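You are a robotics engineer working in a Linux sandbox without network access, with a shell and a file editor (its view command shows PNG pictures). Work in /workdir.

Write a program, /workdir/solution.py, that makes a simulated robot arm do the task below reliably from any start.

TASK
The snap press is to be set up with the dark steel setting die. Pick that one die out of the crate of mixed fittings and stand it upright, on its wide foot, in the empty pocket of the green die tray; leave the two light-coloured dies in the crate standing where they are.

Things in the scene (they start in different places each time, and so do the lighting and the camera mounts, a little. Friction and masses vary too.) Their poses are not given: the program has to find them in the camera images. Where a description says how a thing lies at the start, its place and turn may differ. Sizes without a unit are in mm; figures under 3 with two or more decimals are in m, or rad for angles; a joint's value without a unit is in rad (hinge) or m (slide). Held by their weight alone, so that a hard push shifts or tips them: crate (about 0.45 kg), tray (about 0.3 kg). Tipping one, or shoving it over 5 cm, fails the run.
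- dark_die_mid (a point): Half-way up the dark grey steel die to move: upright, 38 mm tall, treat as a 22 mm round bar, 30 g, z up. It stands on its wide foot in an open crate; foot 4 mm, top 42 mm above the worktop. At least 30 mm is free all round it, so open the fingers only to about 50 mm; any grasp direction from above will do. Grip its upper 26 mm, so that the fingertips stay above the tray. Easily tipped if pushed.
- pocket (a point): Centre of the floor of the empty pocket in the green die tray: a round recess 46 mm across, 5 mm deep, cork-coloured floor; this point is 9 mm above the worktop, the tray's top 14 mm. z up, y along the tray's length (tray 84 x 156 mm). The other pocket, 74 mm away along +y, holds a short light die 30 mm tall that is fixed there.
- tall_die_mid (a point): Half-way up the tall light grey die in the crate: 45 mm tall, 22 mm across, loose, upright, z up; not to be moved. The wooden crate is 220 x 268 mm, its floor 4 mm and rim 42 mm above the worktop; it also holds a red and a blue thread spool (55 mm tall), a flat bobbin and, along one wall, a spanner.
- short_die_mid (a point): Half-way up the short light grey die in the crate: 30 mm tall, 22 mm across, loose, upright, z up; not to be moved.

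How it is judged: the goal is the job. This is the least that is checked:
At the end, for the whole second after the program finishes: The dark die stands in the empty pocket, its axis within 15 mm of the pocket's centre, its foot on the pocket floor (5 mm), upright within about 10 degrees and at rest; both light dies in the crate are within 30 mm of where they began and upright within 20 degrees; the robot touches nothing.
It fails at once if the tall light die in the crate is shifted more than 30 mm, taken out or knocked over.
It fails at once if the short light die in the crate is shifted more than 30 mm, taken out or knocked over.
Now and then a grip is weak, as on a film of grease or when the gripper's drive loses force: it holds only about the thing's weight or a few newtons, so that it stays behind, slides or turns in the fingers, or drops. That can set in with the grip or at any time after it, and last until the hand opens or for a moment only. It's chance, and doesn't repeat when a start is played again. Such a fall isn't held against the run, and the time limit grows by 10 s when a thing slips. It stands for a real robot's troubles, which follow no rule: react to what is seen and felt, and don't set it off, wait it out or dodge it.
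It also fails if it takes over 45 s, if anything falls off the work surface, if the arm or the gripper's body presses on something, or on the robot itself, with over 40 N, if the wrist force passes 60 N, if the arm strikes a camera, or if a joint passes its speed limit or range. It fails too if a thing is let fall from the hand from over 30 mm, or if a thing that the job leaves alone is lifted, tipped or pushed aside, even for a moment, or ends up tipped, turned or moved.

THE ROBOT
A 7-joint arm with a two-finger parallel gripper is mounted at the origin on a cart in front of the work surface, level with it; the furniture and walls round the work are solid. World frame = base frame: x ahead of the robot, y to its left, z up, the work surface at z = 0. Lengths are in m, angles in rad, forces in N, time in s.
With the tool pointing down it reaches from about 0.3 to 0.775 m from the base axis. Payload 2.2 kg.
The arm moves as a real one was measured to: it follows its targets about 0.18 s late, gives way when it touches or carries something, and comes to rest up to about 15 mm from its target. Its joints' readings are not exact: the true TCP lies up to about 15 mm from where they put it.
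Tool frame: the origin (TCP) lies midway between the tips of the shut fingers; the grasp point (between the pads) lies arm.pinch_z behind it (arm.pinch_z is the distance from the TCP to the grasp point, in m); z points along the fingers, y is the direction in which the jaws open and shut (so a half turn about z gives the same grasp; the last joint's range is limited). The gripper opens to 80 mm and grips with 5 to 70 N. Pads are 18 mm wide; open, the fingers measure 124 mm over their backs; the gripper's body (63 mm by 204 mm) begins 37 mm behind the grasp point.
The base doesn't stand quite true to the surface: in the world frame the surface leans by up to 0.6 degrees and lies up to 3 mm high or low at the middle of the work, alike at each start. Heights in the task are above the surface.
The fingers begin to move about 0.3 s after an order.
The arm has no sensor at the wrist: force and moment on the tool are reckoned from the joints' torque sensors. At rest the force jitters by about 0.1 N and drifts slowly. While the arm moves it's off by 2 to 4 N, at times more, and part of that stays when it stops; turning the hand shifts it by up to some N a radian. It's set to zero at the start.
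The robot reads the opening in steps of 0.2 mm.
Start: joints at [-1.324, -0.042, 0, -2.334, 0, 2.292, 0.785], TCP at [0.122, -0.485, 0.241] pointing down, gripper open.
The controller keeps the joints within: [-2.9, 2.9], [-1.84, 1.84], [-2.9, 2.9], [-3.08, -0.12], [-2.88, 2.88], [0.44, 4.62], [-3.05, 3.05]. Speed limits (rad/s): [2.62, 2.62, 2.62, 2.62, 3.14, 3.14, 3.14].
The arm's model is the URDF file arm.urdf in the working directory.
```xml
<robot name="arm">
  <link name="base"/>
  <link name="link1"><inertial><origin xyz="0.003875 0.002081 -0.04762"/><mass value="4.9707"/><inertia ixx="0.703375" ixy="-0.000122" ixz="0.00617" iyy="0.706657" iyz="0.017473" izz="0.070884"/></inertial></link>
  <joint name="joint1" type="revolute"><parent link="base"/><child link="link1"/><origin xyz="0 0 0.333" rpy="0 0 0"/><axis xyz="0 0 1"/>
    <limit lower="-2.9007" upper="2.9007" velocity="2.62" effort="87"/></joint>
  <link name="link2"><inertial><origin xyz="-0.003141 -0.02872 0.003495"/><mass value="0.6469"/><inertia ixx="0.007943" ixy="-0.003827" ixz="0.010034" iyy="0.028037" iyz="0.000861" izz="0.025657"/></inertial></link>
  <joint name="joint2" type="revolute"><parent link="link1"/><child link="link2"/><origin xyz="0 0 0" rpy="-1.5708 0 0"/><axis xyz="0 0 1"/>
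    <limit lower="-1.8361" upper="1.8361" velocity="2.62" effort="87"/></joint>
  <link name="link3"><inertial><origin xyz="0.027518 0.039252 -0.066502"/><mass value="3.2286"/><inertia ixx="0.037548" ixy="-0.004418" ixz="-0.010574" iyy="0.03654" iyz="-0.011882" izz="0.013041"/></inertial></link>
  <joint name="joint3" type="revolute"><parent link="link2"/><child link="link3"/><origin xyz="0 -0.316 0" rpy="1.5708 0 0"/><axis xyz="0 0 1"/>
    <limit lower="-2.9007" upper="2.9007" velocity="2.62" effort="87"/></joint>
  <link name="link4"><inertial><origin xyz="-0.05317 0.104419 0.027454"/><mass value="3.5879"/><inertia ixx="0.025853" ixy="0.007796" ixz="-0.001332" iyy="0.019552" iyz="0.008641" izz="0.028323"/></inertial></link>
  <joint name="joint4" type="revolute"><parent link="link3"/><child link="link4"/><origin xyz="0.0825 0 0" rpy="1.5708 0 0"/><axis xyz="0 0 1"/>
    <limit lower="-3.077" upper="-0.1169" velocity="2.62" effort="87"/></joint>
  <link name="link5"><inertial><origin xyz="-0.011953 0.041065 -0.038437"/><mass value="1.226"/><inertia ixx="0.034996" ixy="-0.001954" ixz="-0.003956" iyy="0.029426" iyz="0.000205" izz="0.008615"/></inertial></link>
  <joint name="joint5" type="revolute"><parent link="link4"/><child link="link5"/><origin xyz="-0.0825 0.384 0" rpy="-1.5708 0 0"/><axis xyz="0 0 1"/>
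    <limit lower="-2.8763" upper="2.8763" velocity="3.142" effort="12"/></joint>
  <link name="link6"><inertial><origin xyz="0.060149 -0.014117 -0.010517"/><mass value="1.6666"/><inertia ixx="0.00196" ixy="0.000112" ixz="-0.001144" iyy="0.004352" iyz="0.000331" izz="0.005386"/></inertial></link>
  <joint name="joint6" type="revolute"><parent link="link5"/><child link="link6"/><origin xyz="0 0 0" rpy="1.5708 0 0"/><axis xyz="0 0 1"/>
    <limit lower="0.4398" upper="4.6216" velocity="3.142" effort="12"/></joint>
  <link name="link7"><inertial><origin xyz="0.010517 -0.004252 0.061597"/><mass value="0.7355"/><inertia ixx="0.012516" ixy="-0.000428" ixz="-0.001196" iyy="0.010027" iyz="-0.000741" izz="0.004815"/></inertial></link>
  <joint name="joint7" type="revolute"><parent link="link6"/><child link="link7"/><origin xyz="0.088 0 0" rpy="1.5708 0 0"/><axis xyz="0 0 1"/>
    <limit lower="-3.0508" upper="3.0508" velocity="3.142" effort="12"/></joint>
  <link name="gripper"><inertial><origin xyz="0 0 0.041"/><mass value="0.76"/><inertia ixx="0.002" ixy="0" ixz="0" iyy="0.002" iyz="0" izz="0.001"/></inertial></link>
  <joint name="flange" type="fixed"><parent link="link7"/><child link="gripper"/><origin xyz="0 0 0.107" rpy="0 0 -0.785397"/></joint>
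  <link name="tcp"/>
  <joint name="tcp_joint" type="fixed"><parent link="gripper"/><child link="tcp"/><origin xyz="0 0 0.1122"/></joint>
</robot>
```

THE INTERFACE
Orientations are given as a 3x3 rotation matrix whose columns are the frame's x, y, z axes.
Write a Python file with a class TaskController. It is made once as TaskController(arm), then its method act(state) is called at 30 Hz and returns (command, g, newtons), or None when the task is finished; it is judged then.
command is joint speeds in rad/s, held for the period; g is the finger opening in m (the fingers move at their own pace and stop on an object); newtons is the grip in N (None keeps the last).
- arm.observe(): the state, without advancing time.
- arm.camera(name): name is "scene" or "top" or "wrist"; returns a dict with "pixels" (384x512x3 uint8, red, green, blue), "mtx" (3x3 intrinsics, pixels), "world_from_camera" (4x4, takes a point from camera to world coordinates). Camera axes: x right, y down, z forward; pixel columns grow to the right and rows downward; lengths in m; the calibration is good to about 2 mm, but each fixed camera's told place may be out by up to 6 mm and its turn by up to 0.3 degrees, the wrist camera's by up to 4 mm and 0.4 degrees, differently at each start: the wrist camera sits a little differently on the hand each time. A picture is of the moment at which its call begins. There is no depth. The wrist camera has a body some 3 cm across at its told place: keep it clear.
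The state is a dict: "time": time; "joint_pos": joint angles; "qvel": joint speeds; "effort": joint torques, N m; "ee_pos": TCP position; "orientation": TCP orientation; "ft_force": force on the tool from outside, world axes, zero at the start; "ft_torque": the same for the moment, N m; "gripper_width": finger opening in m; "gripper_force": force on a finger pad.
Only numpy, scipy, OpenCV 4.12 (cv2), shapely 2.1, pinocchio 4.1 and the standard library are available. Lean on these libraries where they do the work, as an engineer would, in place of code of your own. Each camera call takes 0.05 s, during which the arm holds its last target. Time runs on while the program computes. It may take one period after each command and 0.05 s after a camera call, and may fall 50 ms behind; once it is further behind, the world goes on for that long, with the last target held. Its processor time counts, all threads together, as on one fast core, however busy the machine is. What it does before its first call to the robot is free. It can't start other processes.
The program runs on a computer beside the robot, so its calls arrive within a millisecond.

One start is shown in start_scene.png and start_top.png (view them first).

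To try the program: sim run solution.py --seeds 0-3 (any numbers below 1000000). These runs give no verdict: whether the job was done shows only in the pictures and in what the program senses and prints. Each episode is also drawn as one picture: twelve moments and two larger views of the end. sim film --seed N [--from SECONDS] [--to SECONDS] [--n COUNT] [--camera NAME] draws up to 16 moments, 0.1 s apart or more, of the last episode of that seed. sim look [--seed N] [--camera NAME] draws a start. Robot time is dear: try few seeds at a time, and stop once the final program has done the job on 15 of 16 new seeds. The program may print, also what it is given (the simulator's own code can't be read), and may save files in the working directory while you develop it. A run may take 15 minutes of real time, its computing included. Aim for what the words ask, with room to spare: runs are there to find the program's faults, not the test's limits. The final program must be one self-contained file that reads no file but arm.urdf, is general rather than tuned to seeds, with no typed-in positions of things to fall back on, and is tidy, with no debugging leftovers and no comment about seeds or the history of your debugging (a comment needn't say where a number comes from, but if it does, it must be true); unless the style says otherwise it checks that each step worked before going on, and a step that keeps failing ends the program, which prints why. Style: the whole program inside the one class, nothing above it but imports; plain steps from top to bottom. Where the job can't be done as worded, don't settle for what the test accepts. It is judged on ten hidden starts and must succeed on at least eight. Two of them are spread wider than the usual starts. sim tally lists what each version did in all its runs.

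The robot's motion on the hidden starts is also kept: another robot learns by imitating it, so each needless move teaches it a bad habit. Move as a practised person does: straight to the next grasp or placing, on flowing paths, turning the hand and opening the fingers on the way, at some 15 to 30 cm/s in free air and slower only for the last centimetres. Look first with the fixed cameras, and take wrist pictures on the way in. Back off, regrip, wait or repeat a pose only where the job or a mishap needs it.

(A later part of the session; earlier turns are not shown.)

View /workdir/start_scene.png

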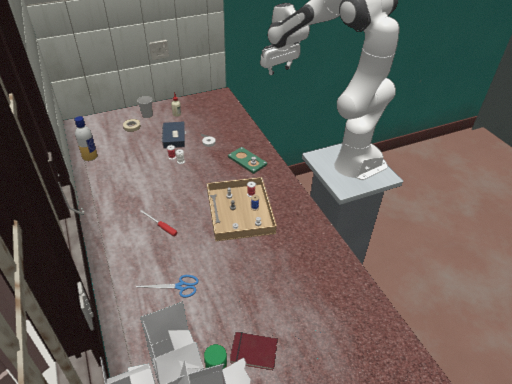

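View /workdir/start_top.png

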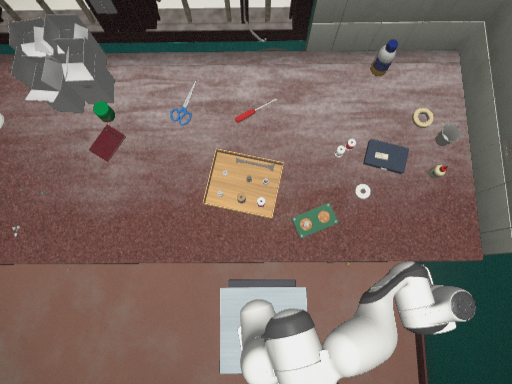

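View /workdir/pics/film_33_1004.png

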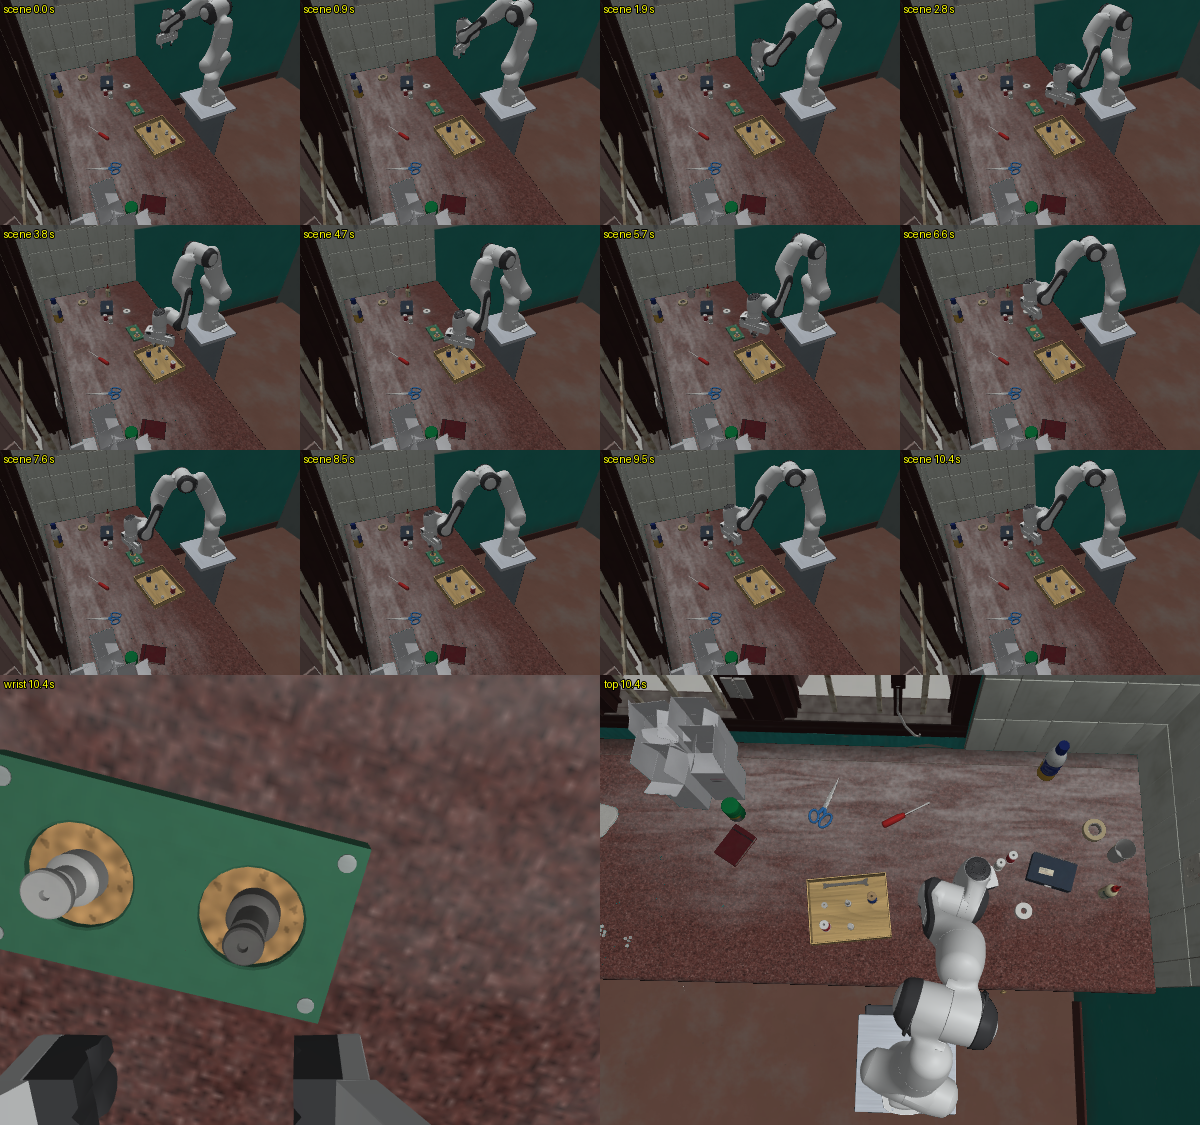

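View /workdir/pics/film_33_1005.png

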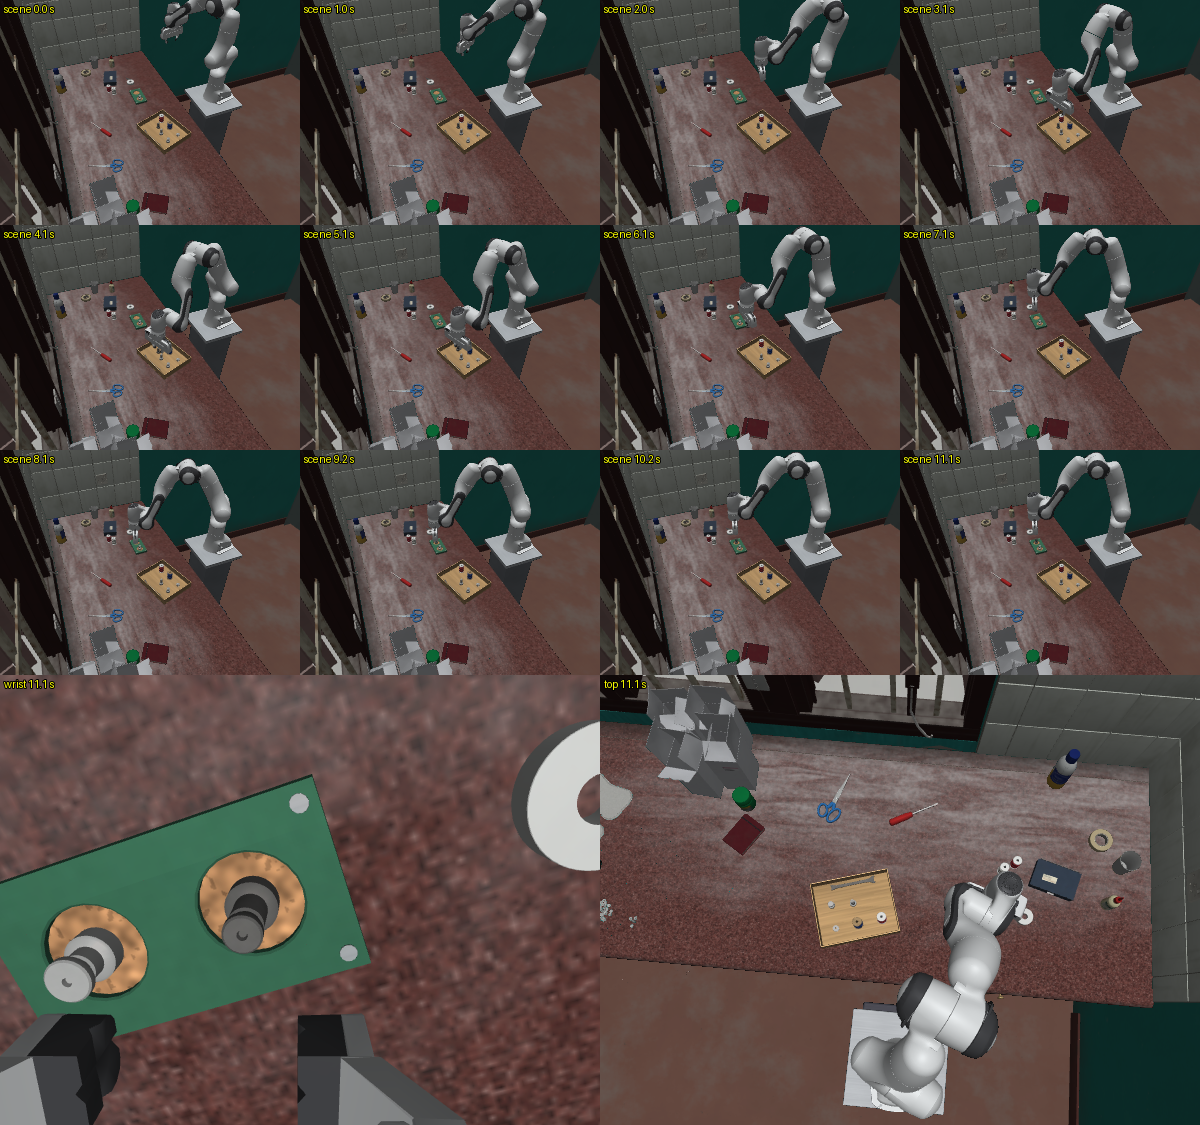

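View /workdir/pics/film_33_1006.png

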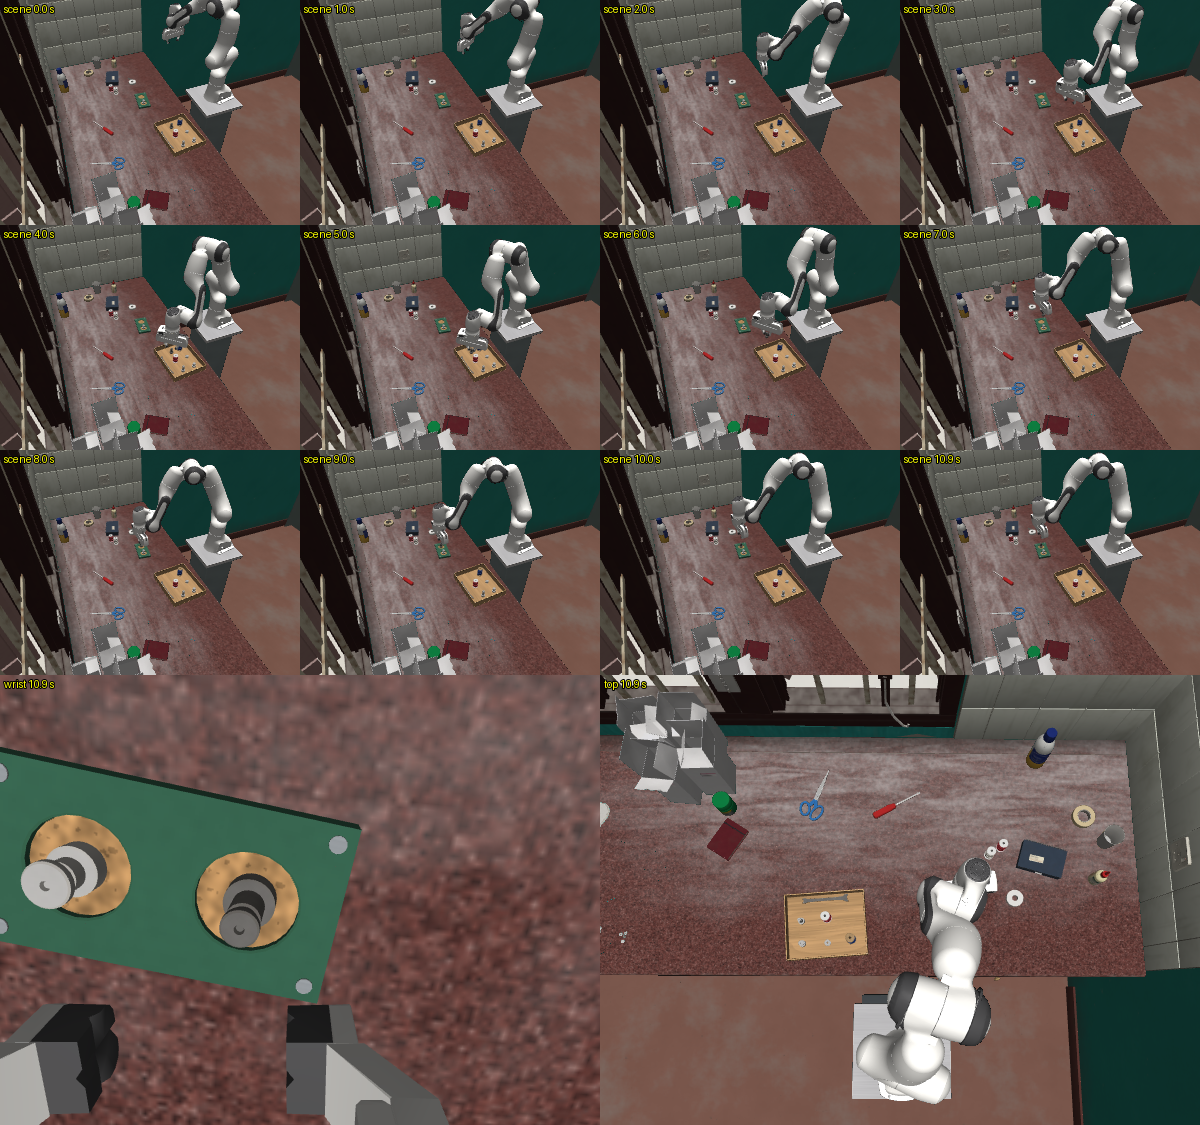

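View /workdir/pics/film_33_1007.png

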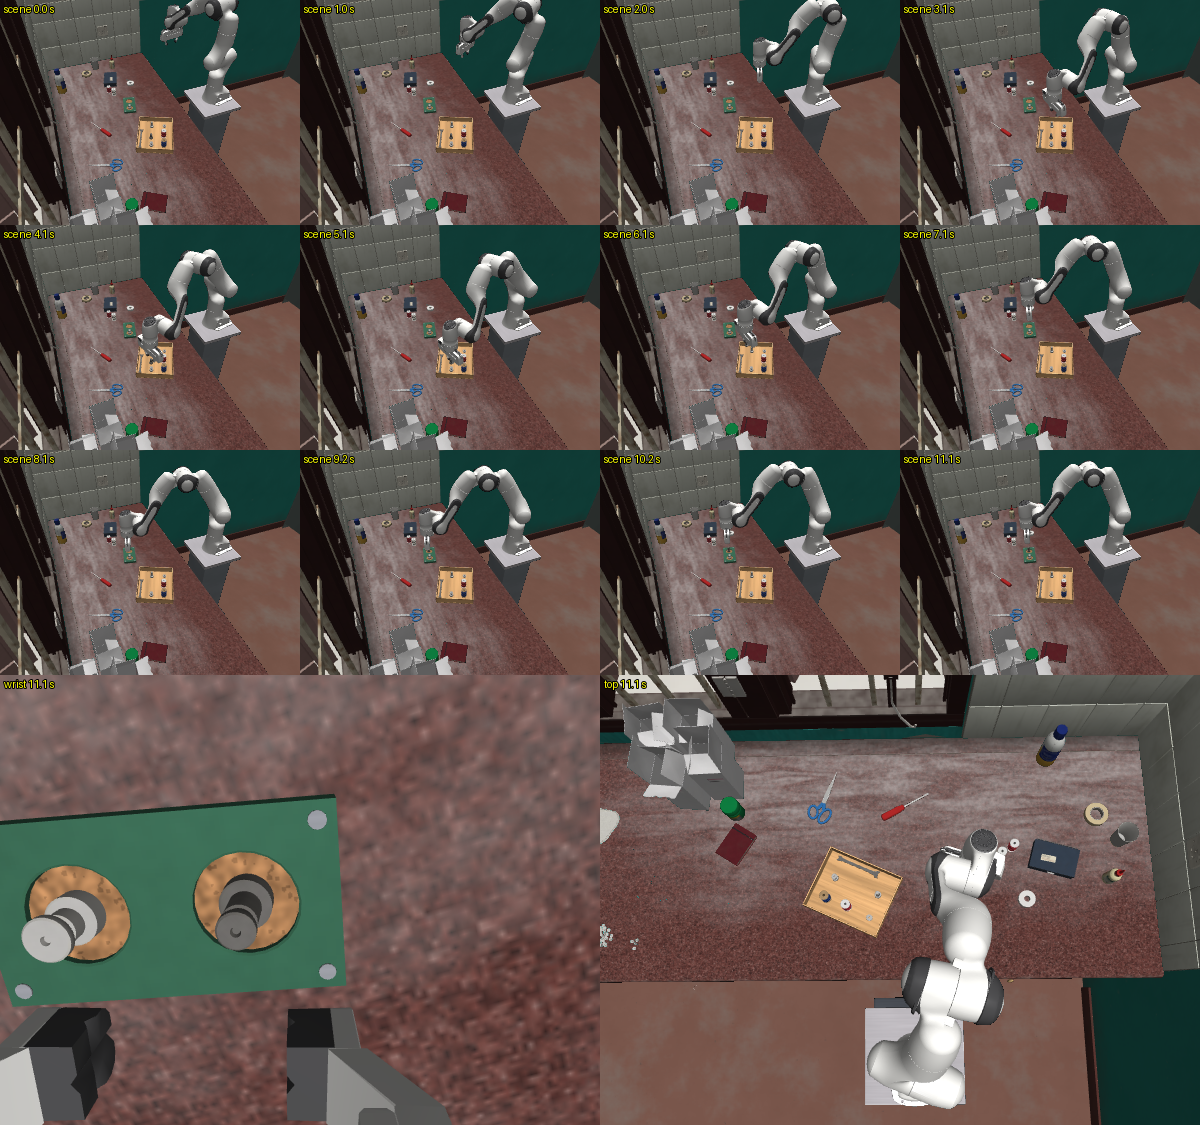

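```bash
cd /workdir && sim tally | tail -30
```

```bash
cd /workdir && sim film --seed 1005 --from 8.2 --to 9.7 --n 16 --camera wrist
```

```text
versions 1-5: 8 runs
version 6, dev.py: 4 runs, on seeds 3-6; peak wrist force 7 N, highest fall 0 mm, largest shift of a thing to be left alone 0 mm
version 7, dev.py: 1 runs, on seeds 7; peak wrist force 43 N, highest fall 73 mm, largest shift of a thing to be left alone 0 mm
version 8, dev.py: 1 runs, on seeds 8; peak wrist force 4 N, highest fall 1 mm, largest shift of a thing to be left alone 0 mm
version 9, dev.py: 1 runs, on seeds 9; peak wrist force 6 N, highest fall 52 mm, largest shift of a thing to be left alone 0 mm
version 10, dev.py: 1 runs, on seeds 7; peak wrist force 6 N, highest fall 73 mm, largest shift of a thing to be left alone 0 mm
version 11, dev.py: 1 runs, on seeds 10; peak wrist force 5 N, highest fall 61 mm, largest shift of a thing to be left alone 0 mm
version 12, dev.py: 1 runs, on seeds 11; peak wrist force 3 N, highest fall 0 mm, largest shift of a thing to be left alone 0 mm
version 13, dev.py: 4 runs, on seeds 11-14; peak wrist force 9 N, highest fall 0 mm, largest shift of a thing to be left alone 0 mm
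version 14, dev.py: 1 runs, on seeds 15; peak wrist force 7 N, highest fall 0 mm, largest shift of a thing to be left alone 0 mm
version 15, dev.py: 1 runs, on seeds 16; peak wrist force 3 N, highest fall 56 mm, largest shift of a thing to be left alone 3 mm
version 16, dev.py: 1 runs, on seeds 16; peak wrist force 7 N, highest fall 56 mm, largest shift of a thing to be left alone 3 mm
version 17, solution.py as it stands: 8 runs, on seeds 1000-1007; peak wrist force 8 N, highest fall 0 mm, largest shift of a thing to be left alone 0 mm
```

```text
picture: /workdir/pics/part_0_1005.png
```

View /workdir/pics/part_0_1005.png

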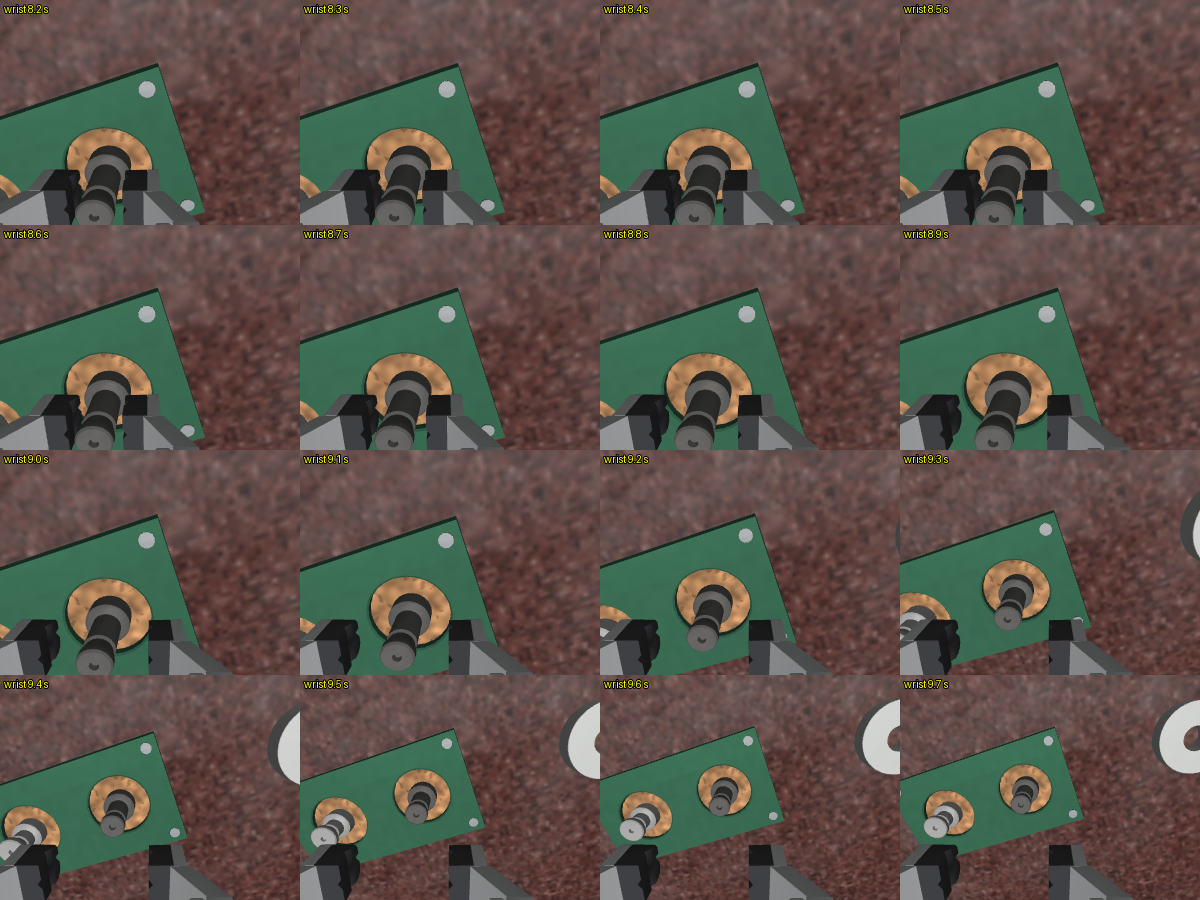

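```bash
cd /workdir && sim run solution.py --seeds 1008-1011
```

```text
seed 1008: ran (13.02 s)
  peaks (forces smoothed over 0.04 s; joint_speed as a share of its limit): {'wrist_N': 8.46, 'joint_speed': 0.25}
  printed:
    The dark die stands in the pocket.
seed 1009: ran (11.48 s)
  peaks (forces smoothed over 0.04 s; joint_speed as a share of its limit): {'wrist_N': 6.87, 'joint_speed': 0.29}
  printed:
    The dark die stands in the pocket.
seed 1010: ran (12.0 s)
  peaks (forces smoothed over 0.04 s; joint_speed as a share of its limit): {'wrist_N': 4.91, 'joint_speed': 0.25}
  printed:
    The dark die stands in the pocket.
seed 1011: ran (12.12 s)
  peaks (forces smoothed over 0.04 s; joint_speed as a share of its limit): {'wrist_N': 9.03, 'joint_speed': 0.3}
  printed:
    The dark die stands in the pocket.
seed 1008 drawn, picture: /workdir/pics/film_37_1008.png
seed 1009 drawn, picture: /workdir/pics/film_37_1009.png
seed 1010 drawn, picture: /workdir/pics/film_37_1010.png
seed 1011 drawn, picture: /workdir/pics/film_37_1011.png
4 run
```

View /workdir/pics/film_37_1008.png

View /workdir/pics/film_37_1009.png

View /workdir/pics/film_37_1010.png

View /workdir/pics/film_37_1011.png

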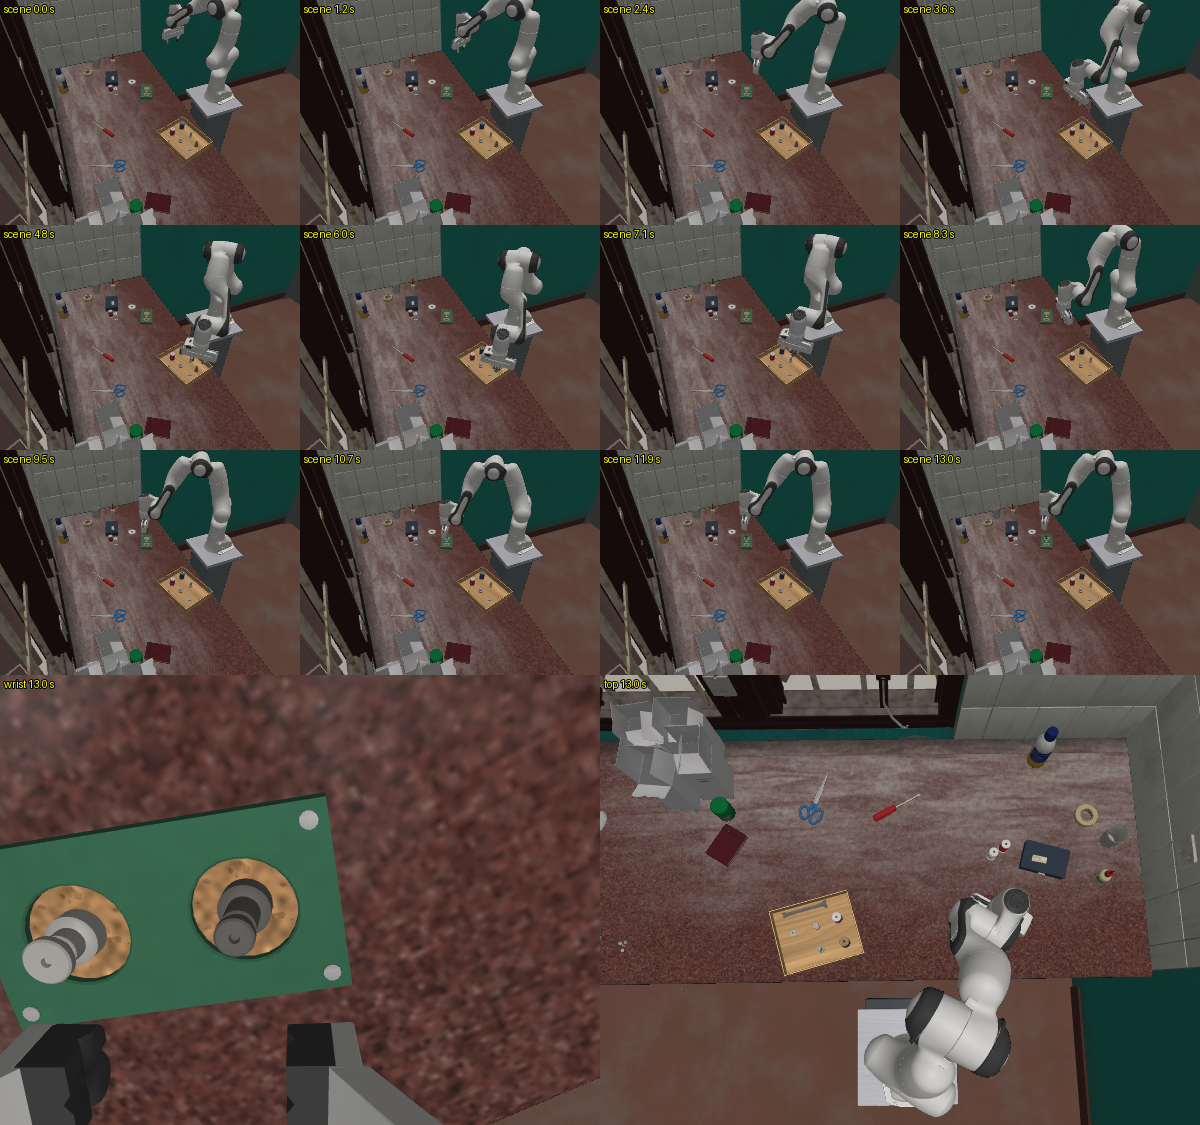

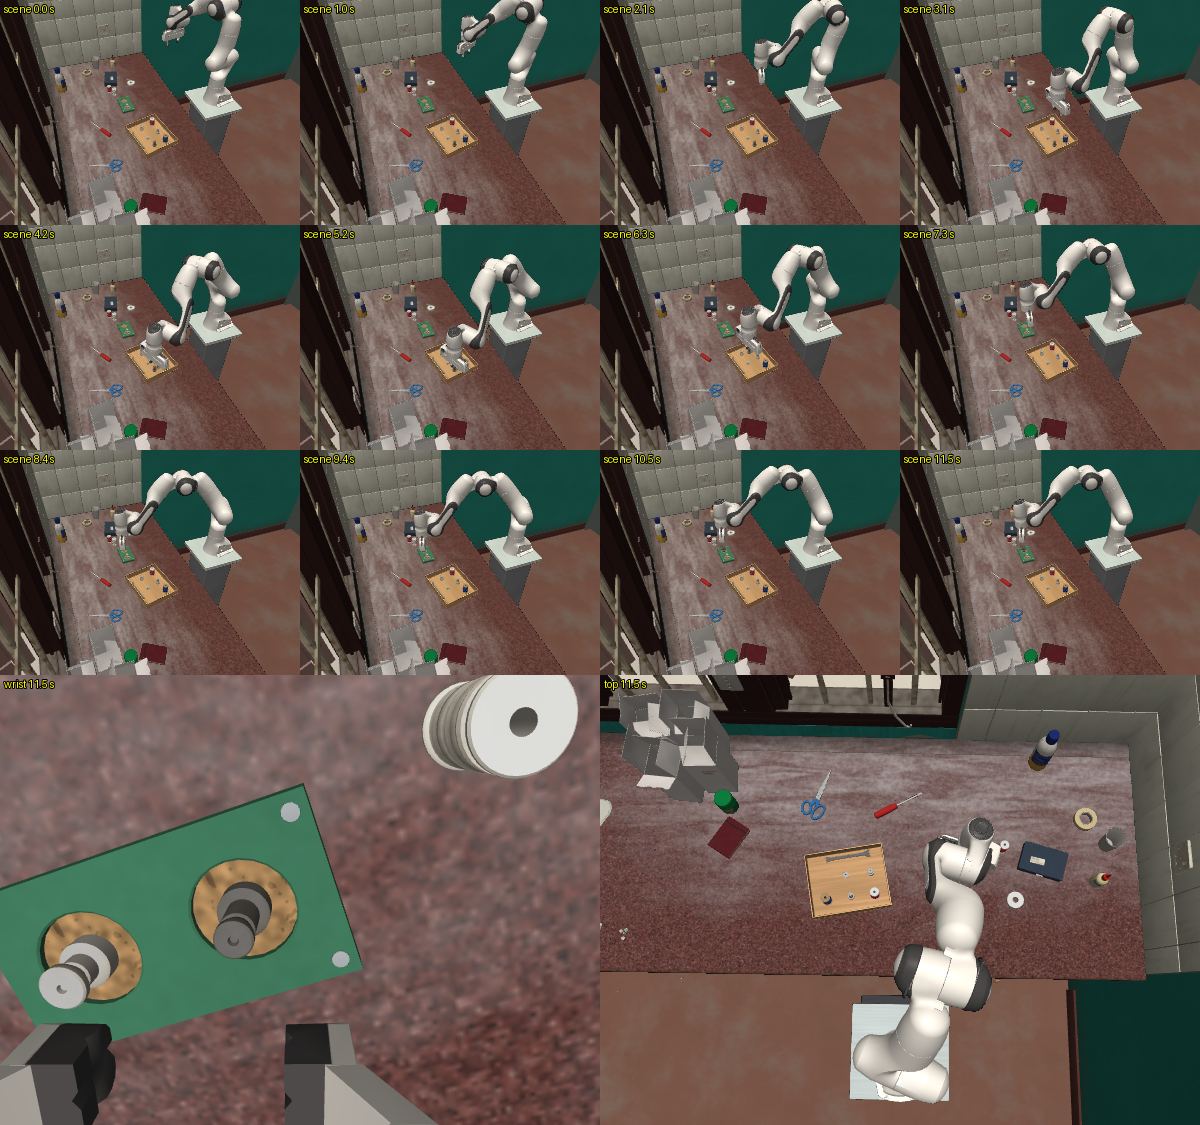

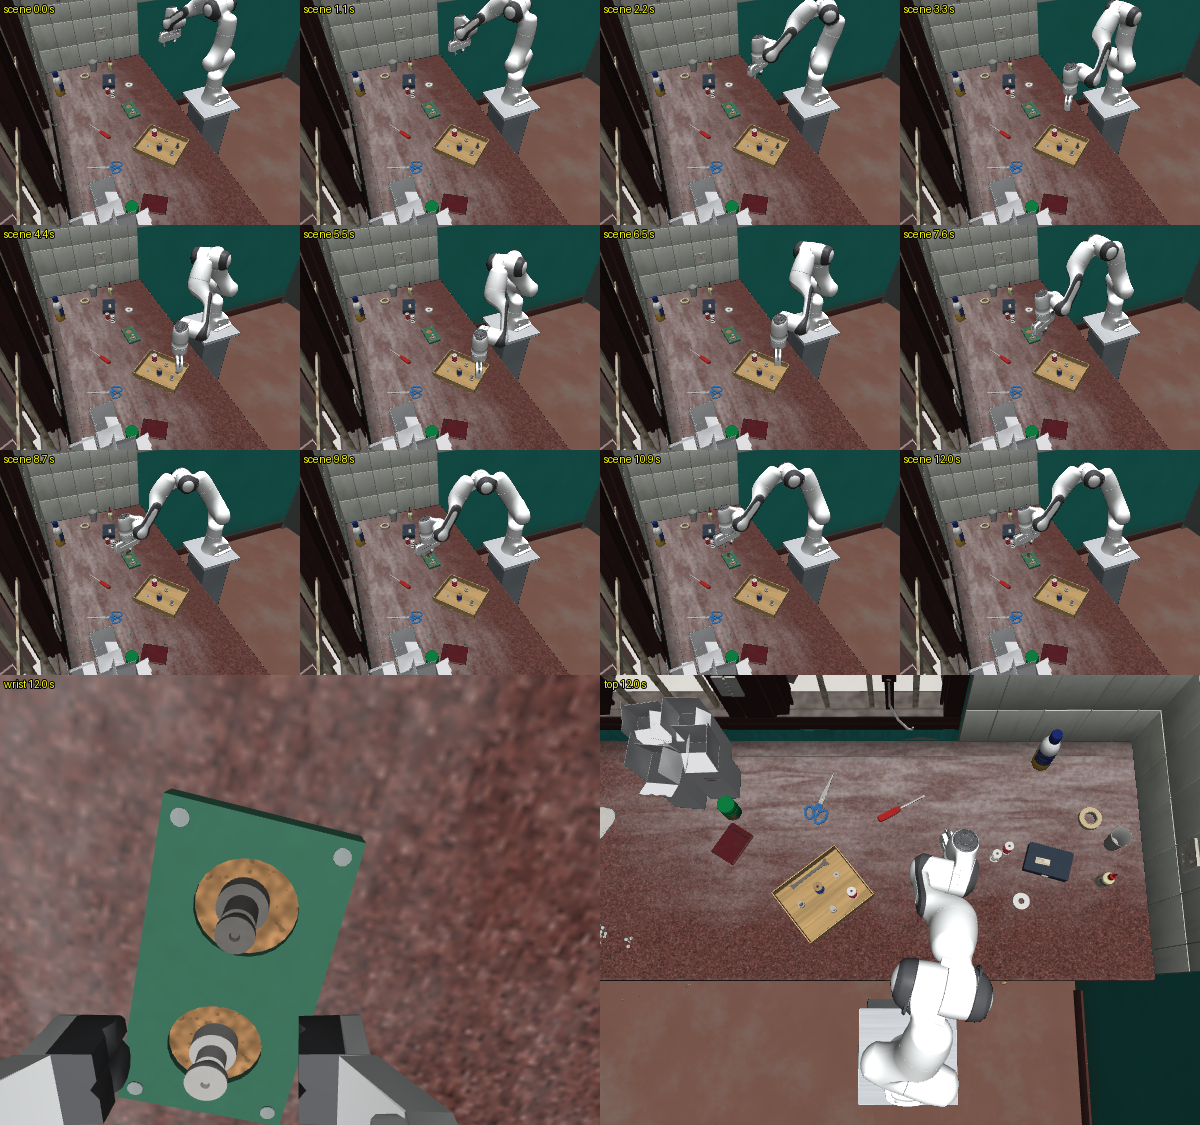

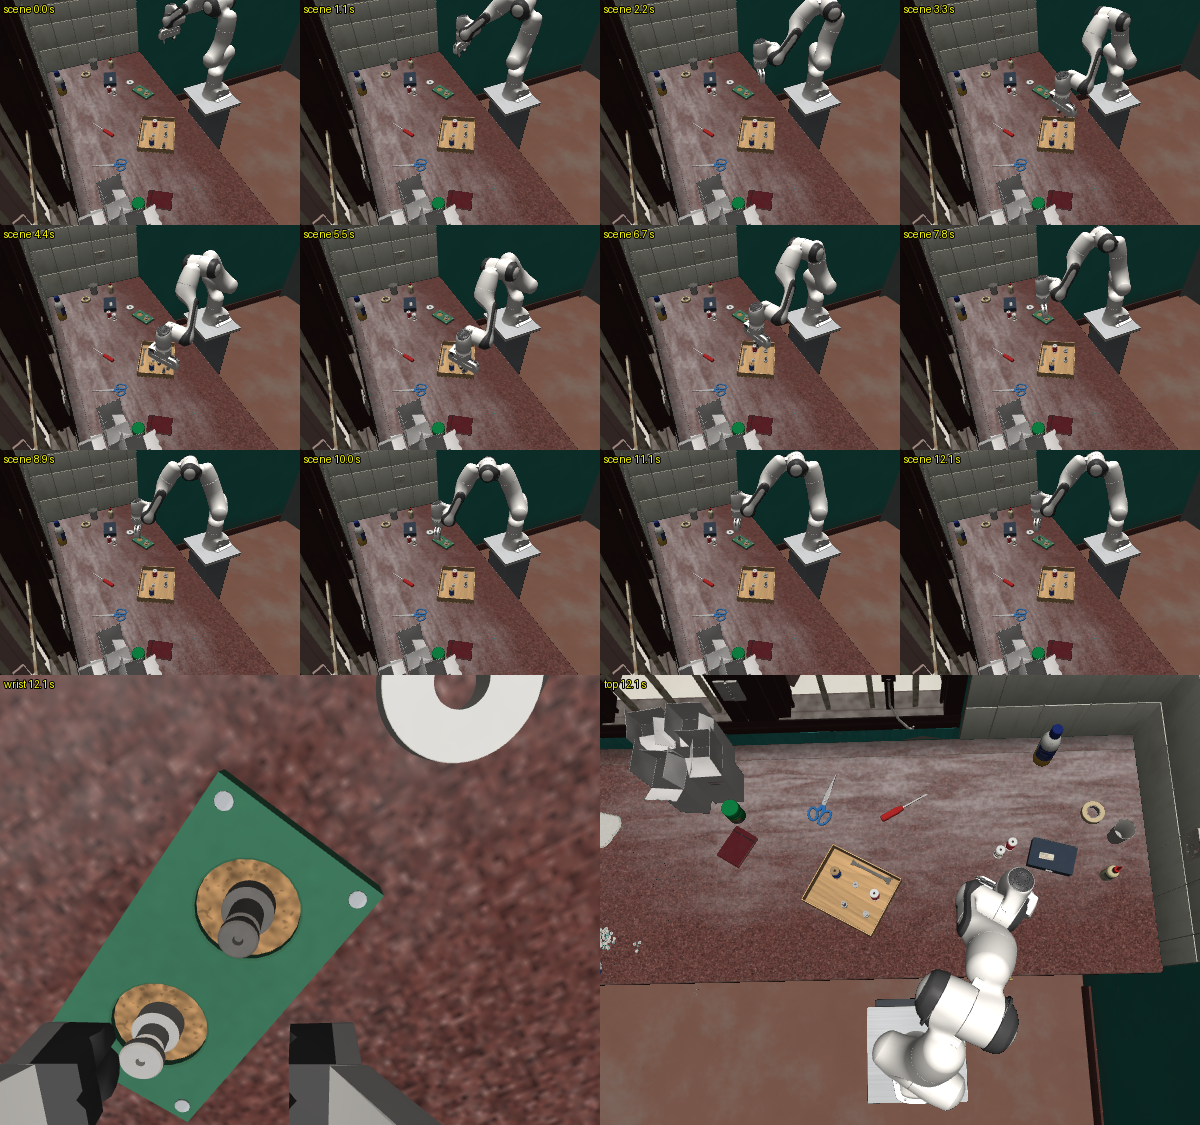

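```bash
cd /workdir && sim run solution.py --seeds 1012-1015; sim tally | tail -2
```

```text
seed 1012: ran (12.78 s)
  peaks (forces smoothed over 0.04 s; joint_speed as a share of its limit): {'wrist_N': 8.08, 'joint_speed': 0.31}
  printed:
    The dark die stands in the pocket.
seed 1013: ran (9.78 s)
  peaks (forces smoothed over 0.04 s; joint_speed as a share of its limit): {'wrist_N': 8.64, 'joint_speed': 0.25}
  printed:
    The dark die stands in the pocket.
seed 1014: ran (10.88 s)
  peaks (forces smoothed over 0.04 s; joint_speed as a share of its limit): {'wrist_N': 7.26, 'joint_speed': 0.25}
  printed:
    The dark die stands in the pocket.
seed 1015: ran (10.98 s)
  peaks (forces smoothed over 0.04 s; joint_speed as a share of its limit): {'wrist_N': 9.61, 'joint_speed': 0.25}
  printed:
    The dark die stands in the pocket.
seed 1012 drawn, picture: /workdir/pics/film_41_1012.png
seed 1013 drawn, picture: /workdir/pics/film_41_1013.png
seed 1014 drawn, picture: /workdir/pics/film_41_1014.png
seed 1015 drawn, picture: /workdir/pics/film_41_1015.png
4 run
version 16, dev.py: 1 runs, on seeds 16; peak wrist force 7 N, highest fall 56 mm, largest shift of a thing to be left alone 3 mm
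version 17, solution.py as it stands: 16 runs, on seeds 1000-1015; peak wrist force 10 N, highest fall 0 mm, largest shift of a thing to be left alone 0 mm
```

View /workdir/pics/film_41_1012.png

View /workdir/pics/film_41_1013.png

View /workdir/pics/film_41_1014.png

View /workdir/pics/film_41_1015.png

```bash
cd /workdir && sim tally --help 2>&1 | head; sim tally | head -3
```

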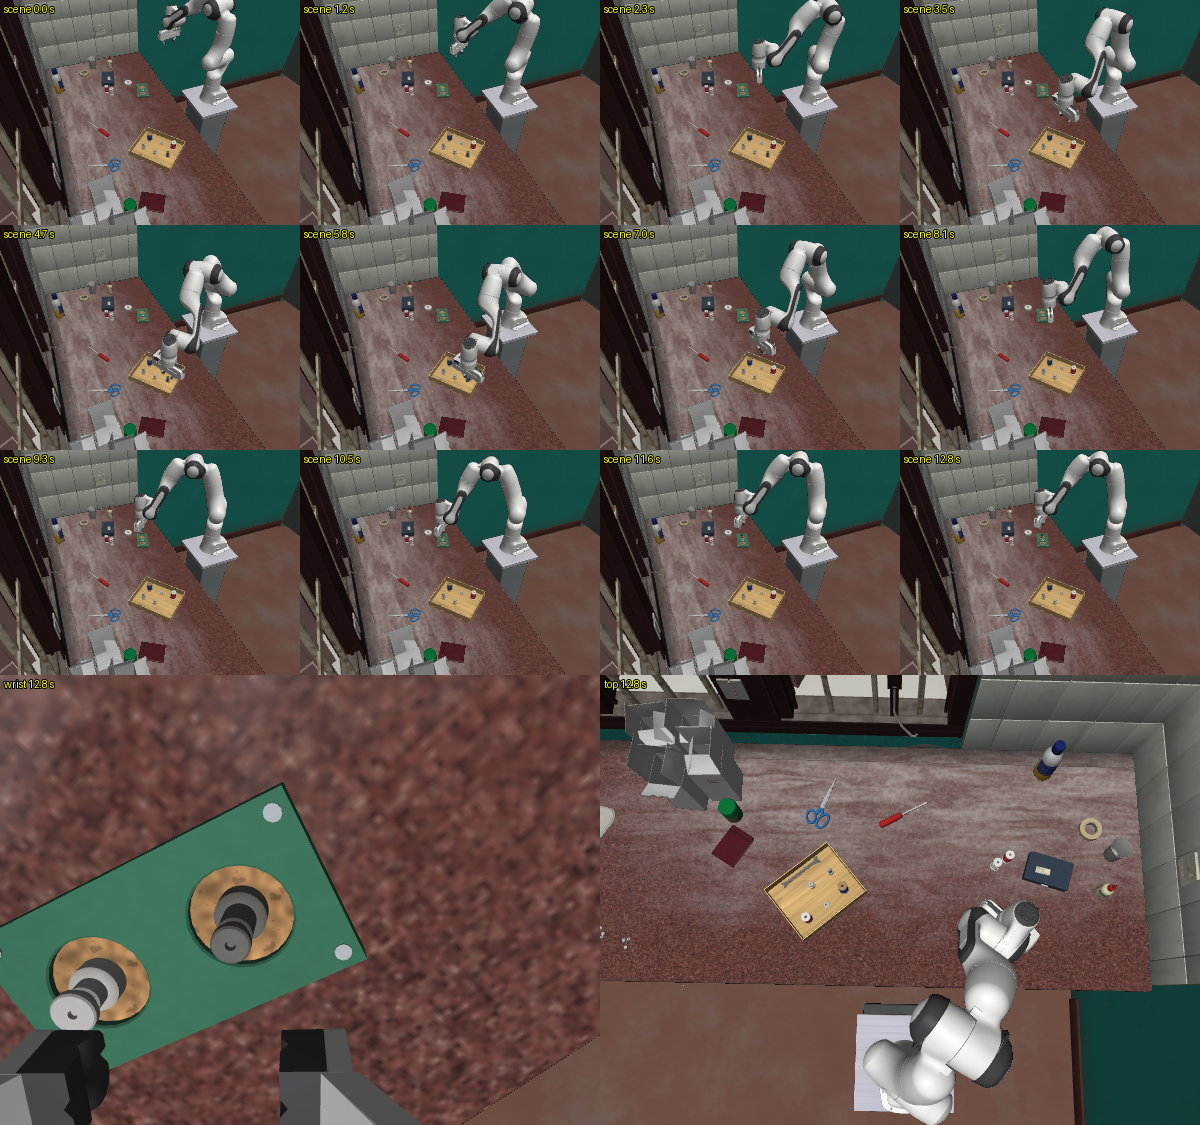

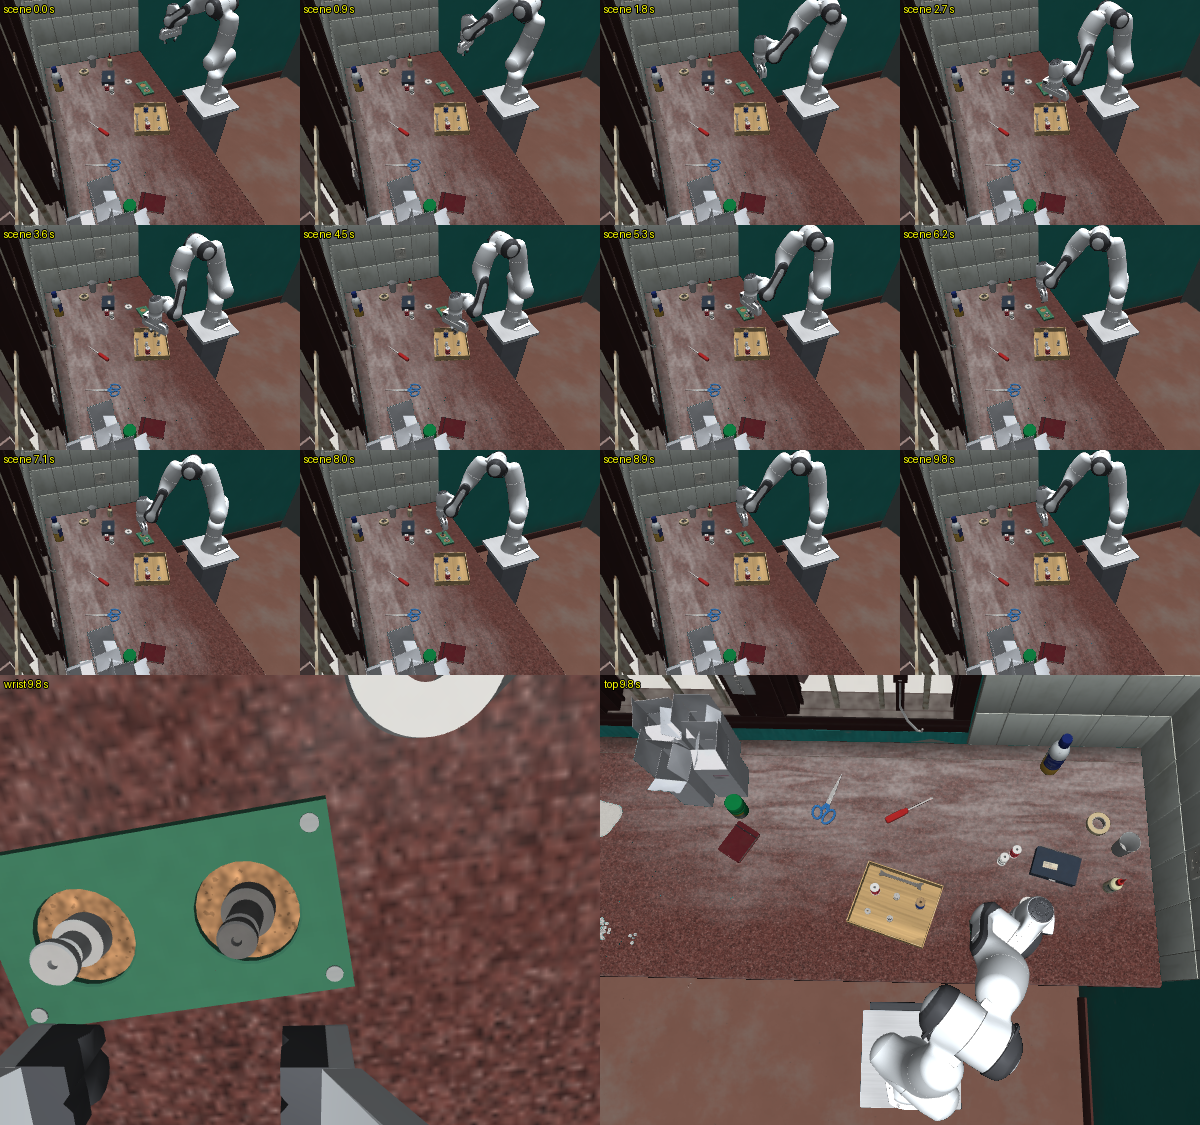

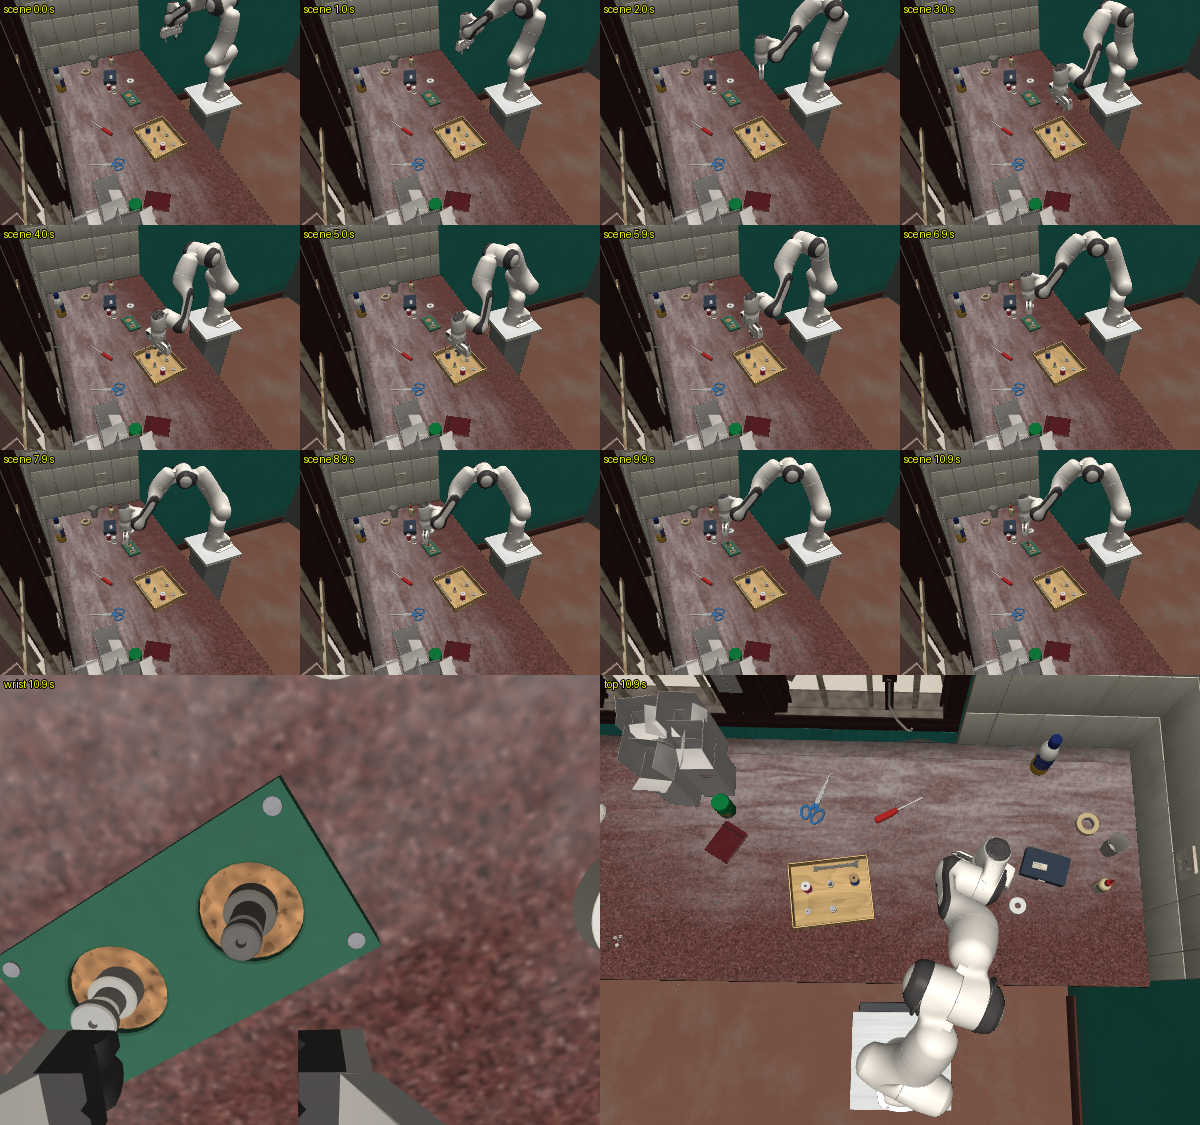

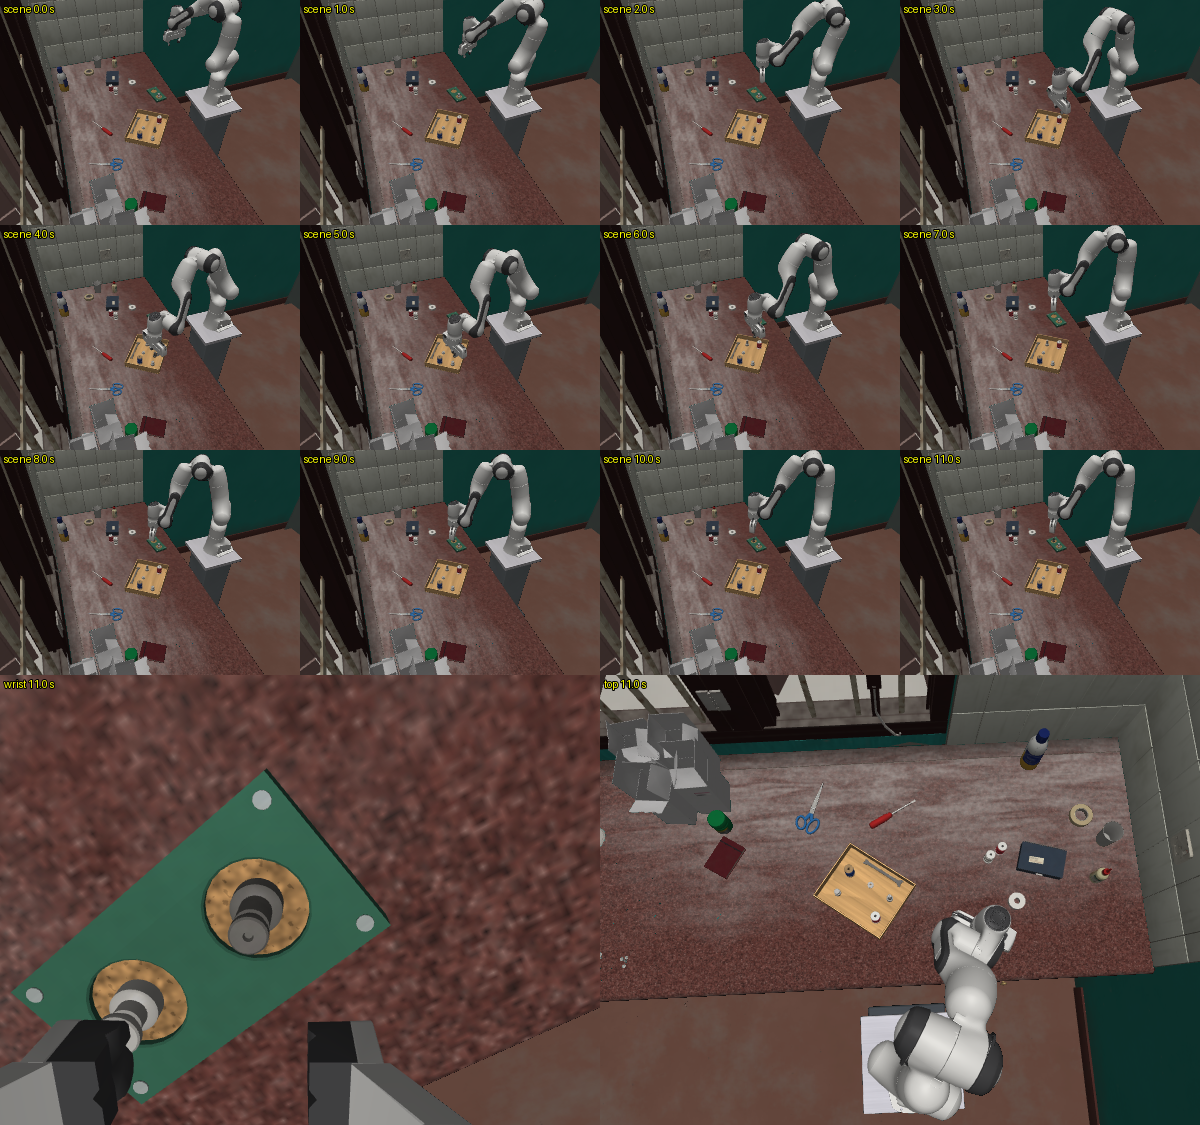

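```text
usage: sim tally [-h] [program]

positional arguments:
  program

options:
  -h, --help  show this help message and exit
versions 1-5: 8 runs
version 6, dev.py: 4 runs, on seeds 3-6; peak wrist force 7 N, highest fall 0 mm, largest shift of a thing to be left alone 0 mm
version 7, dev.py: 1 runs, on seeds 7; peak wrist force 43 N, highest fall 73 mm, largest shift of a thing to be left alone 0 mm
```

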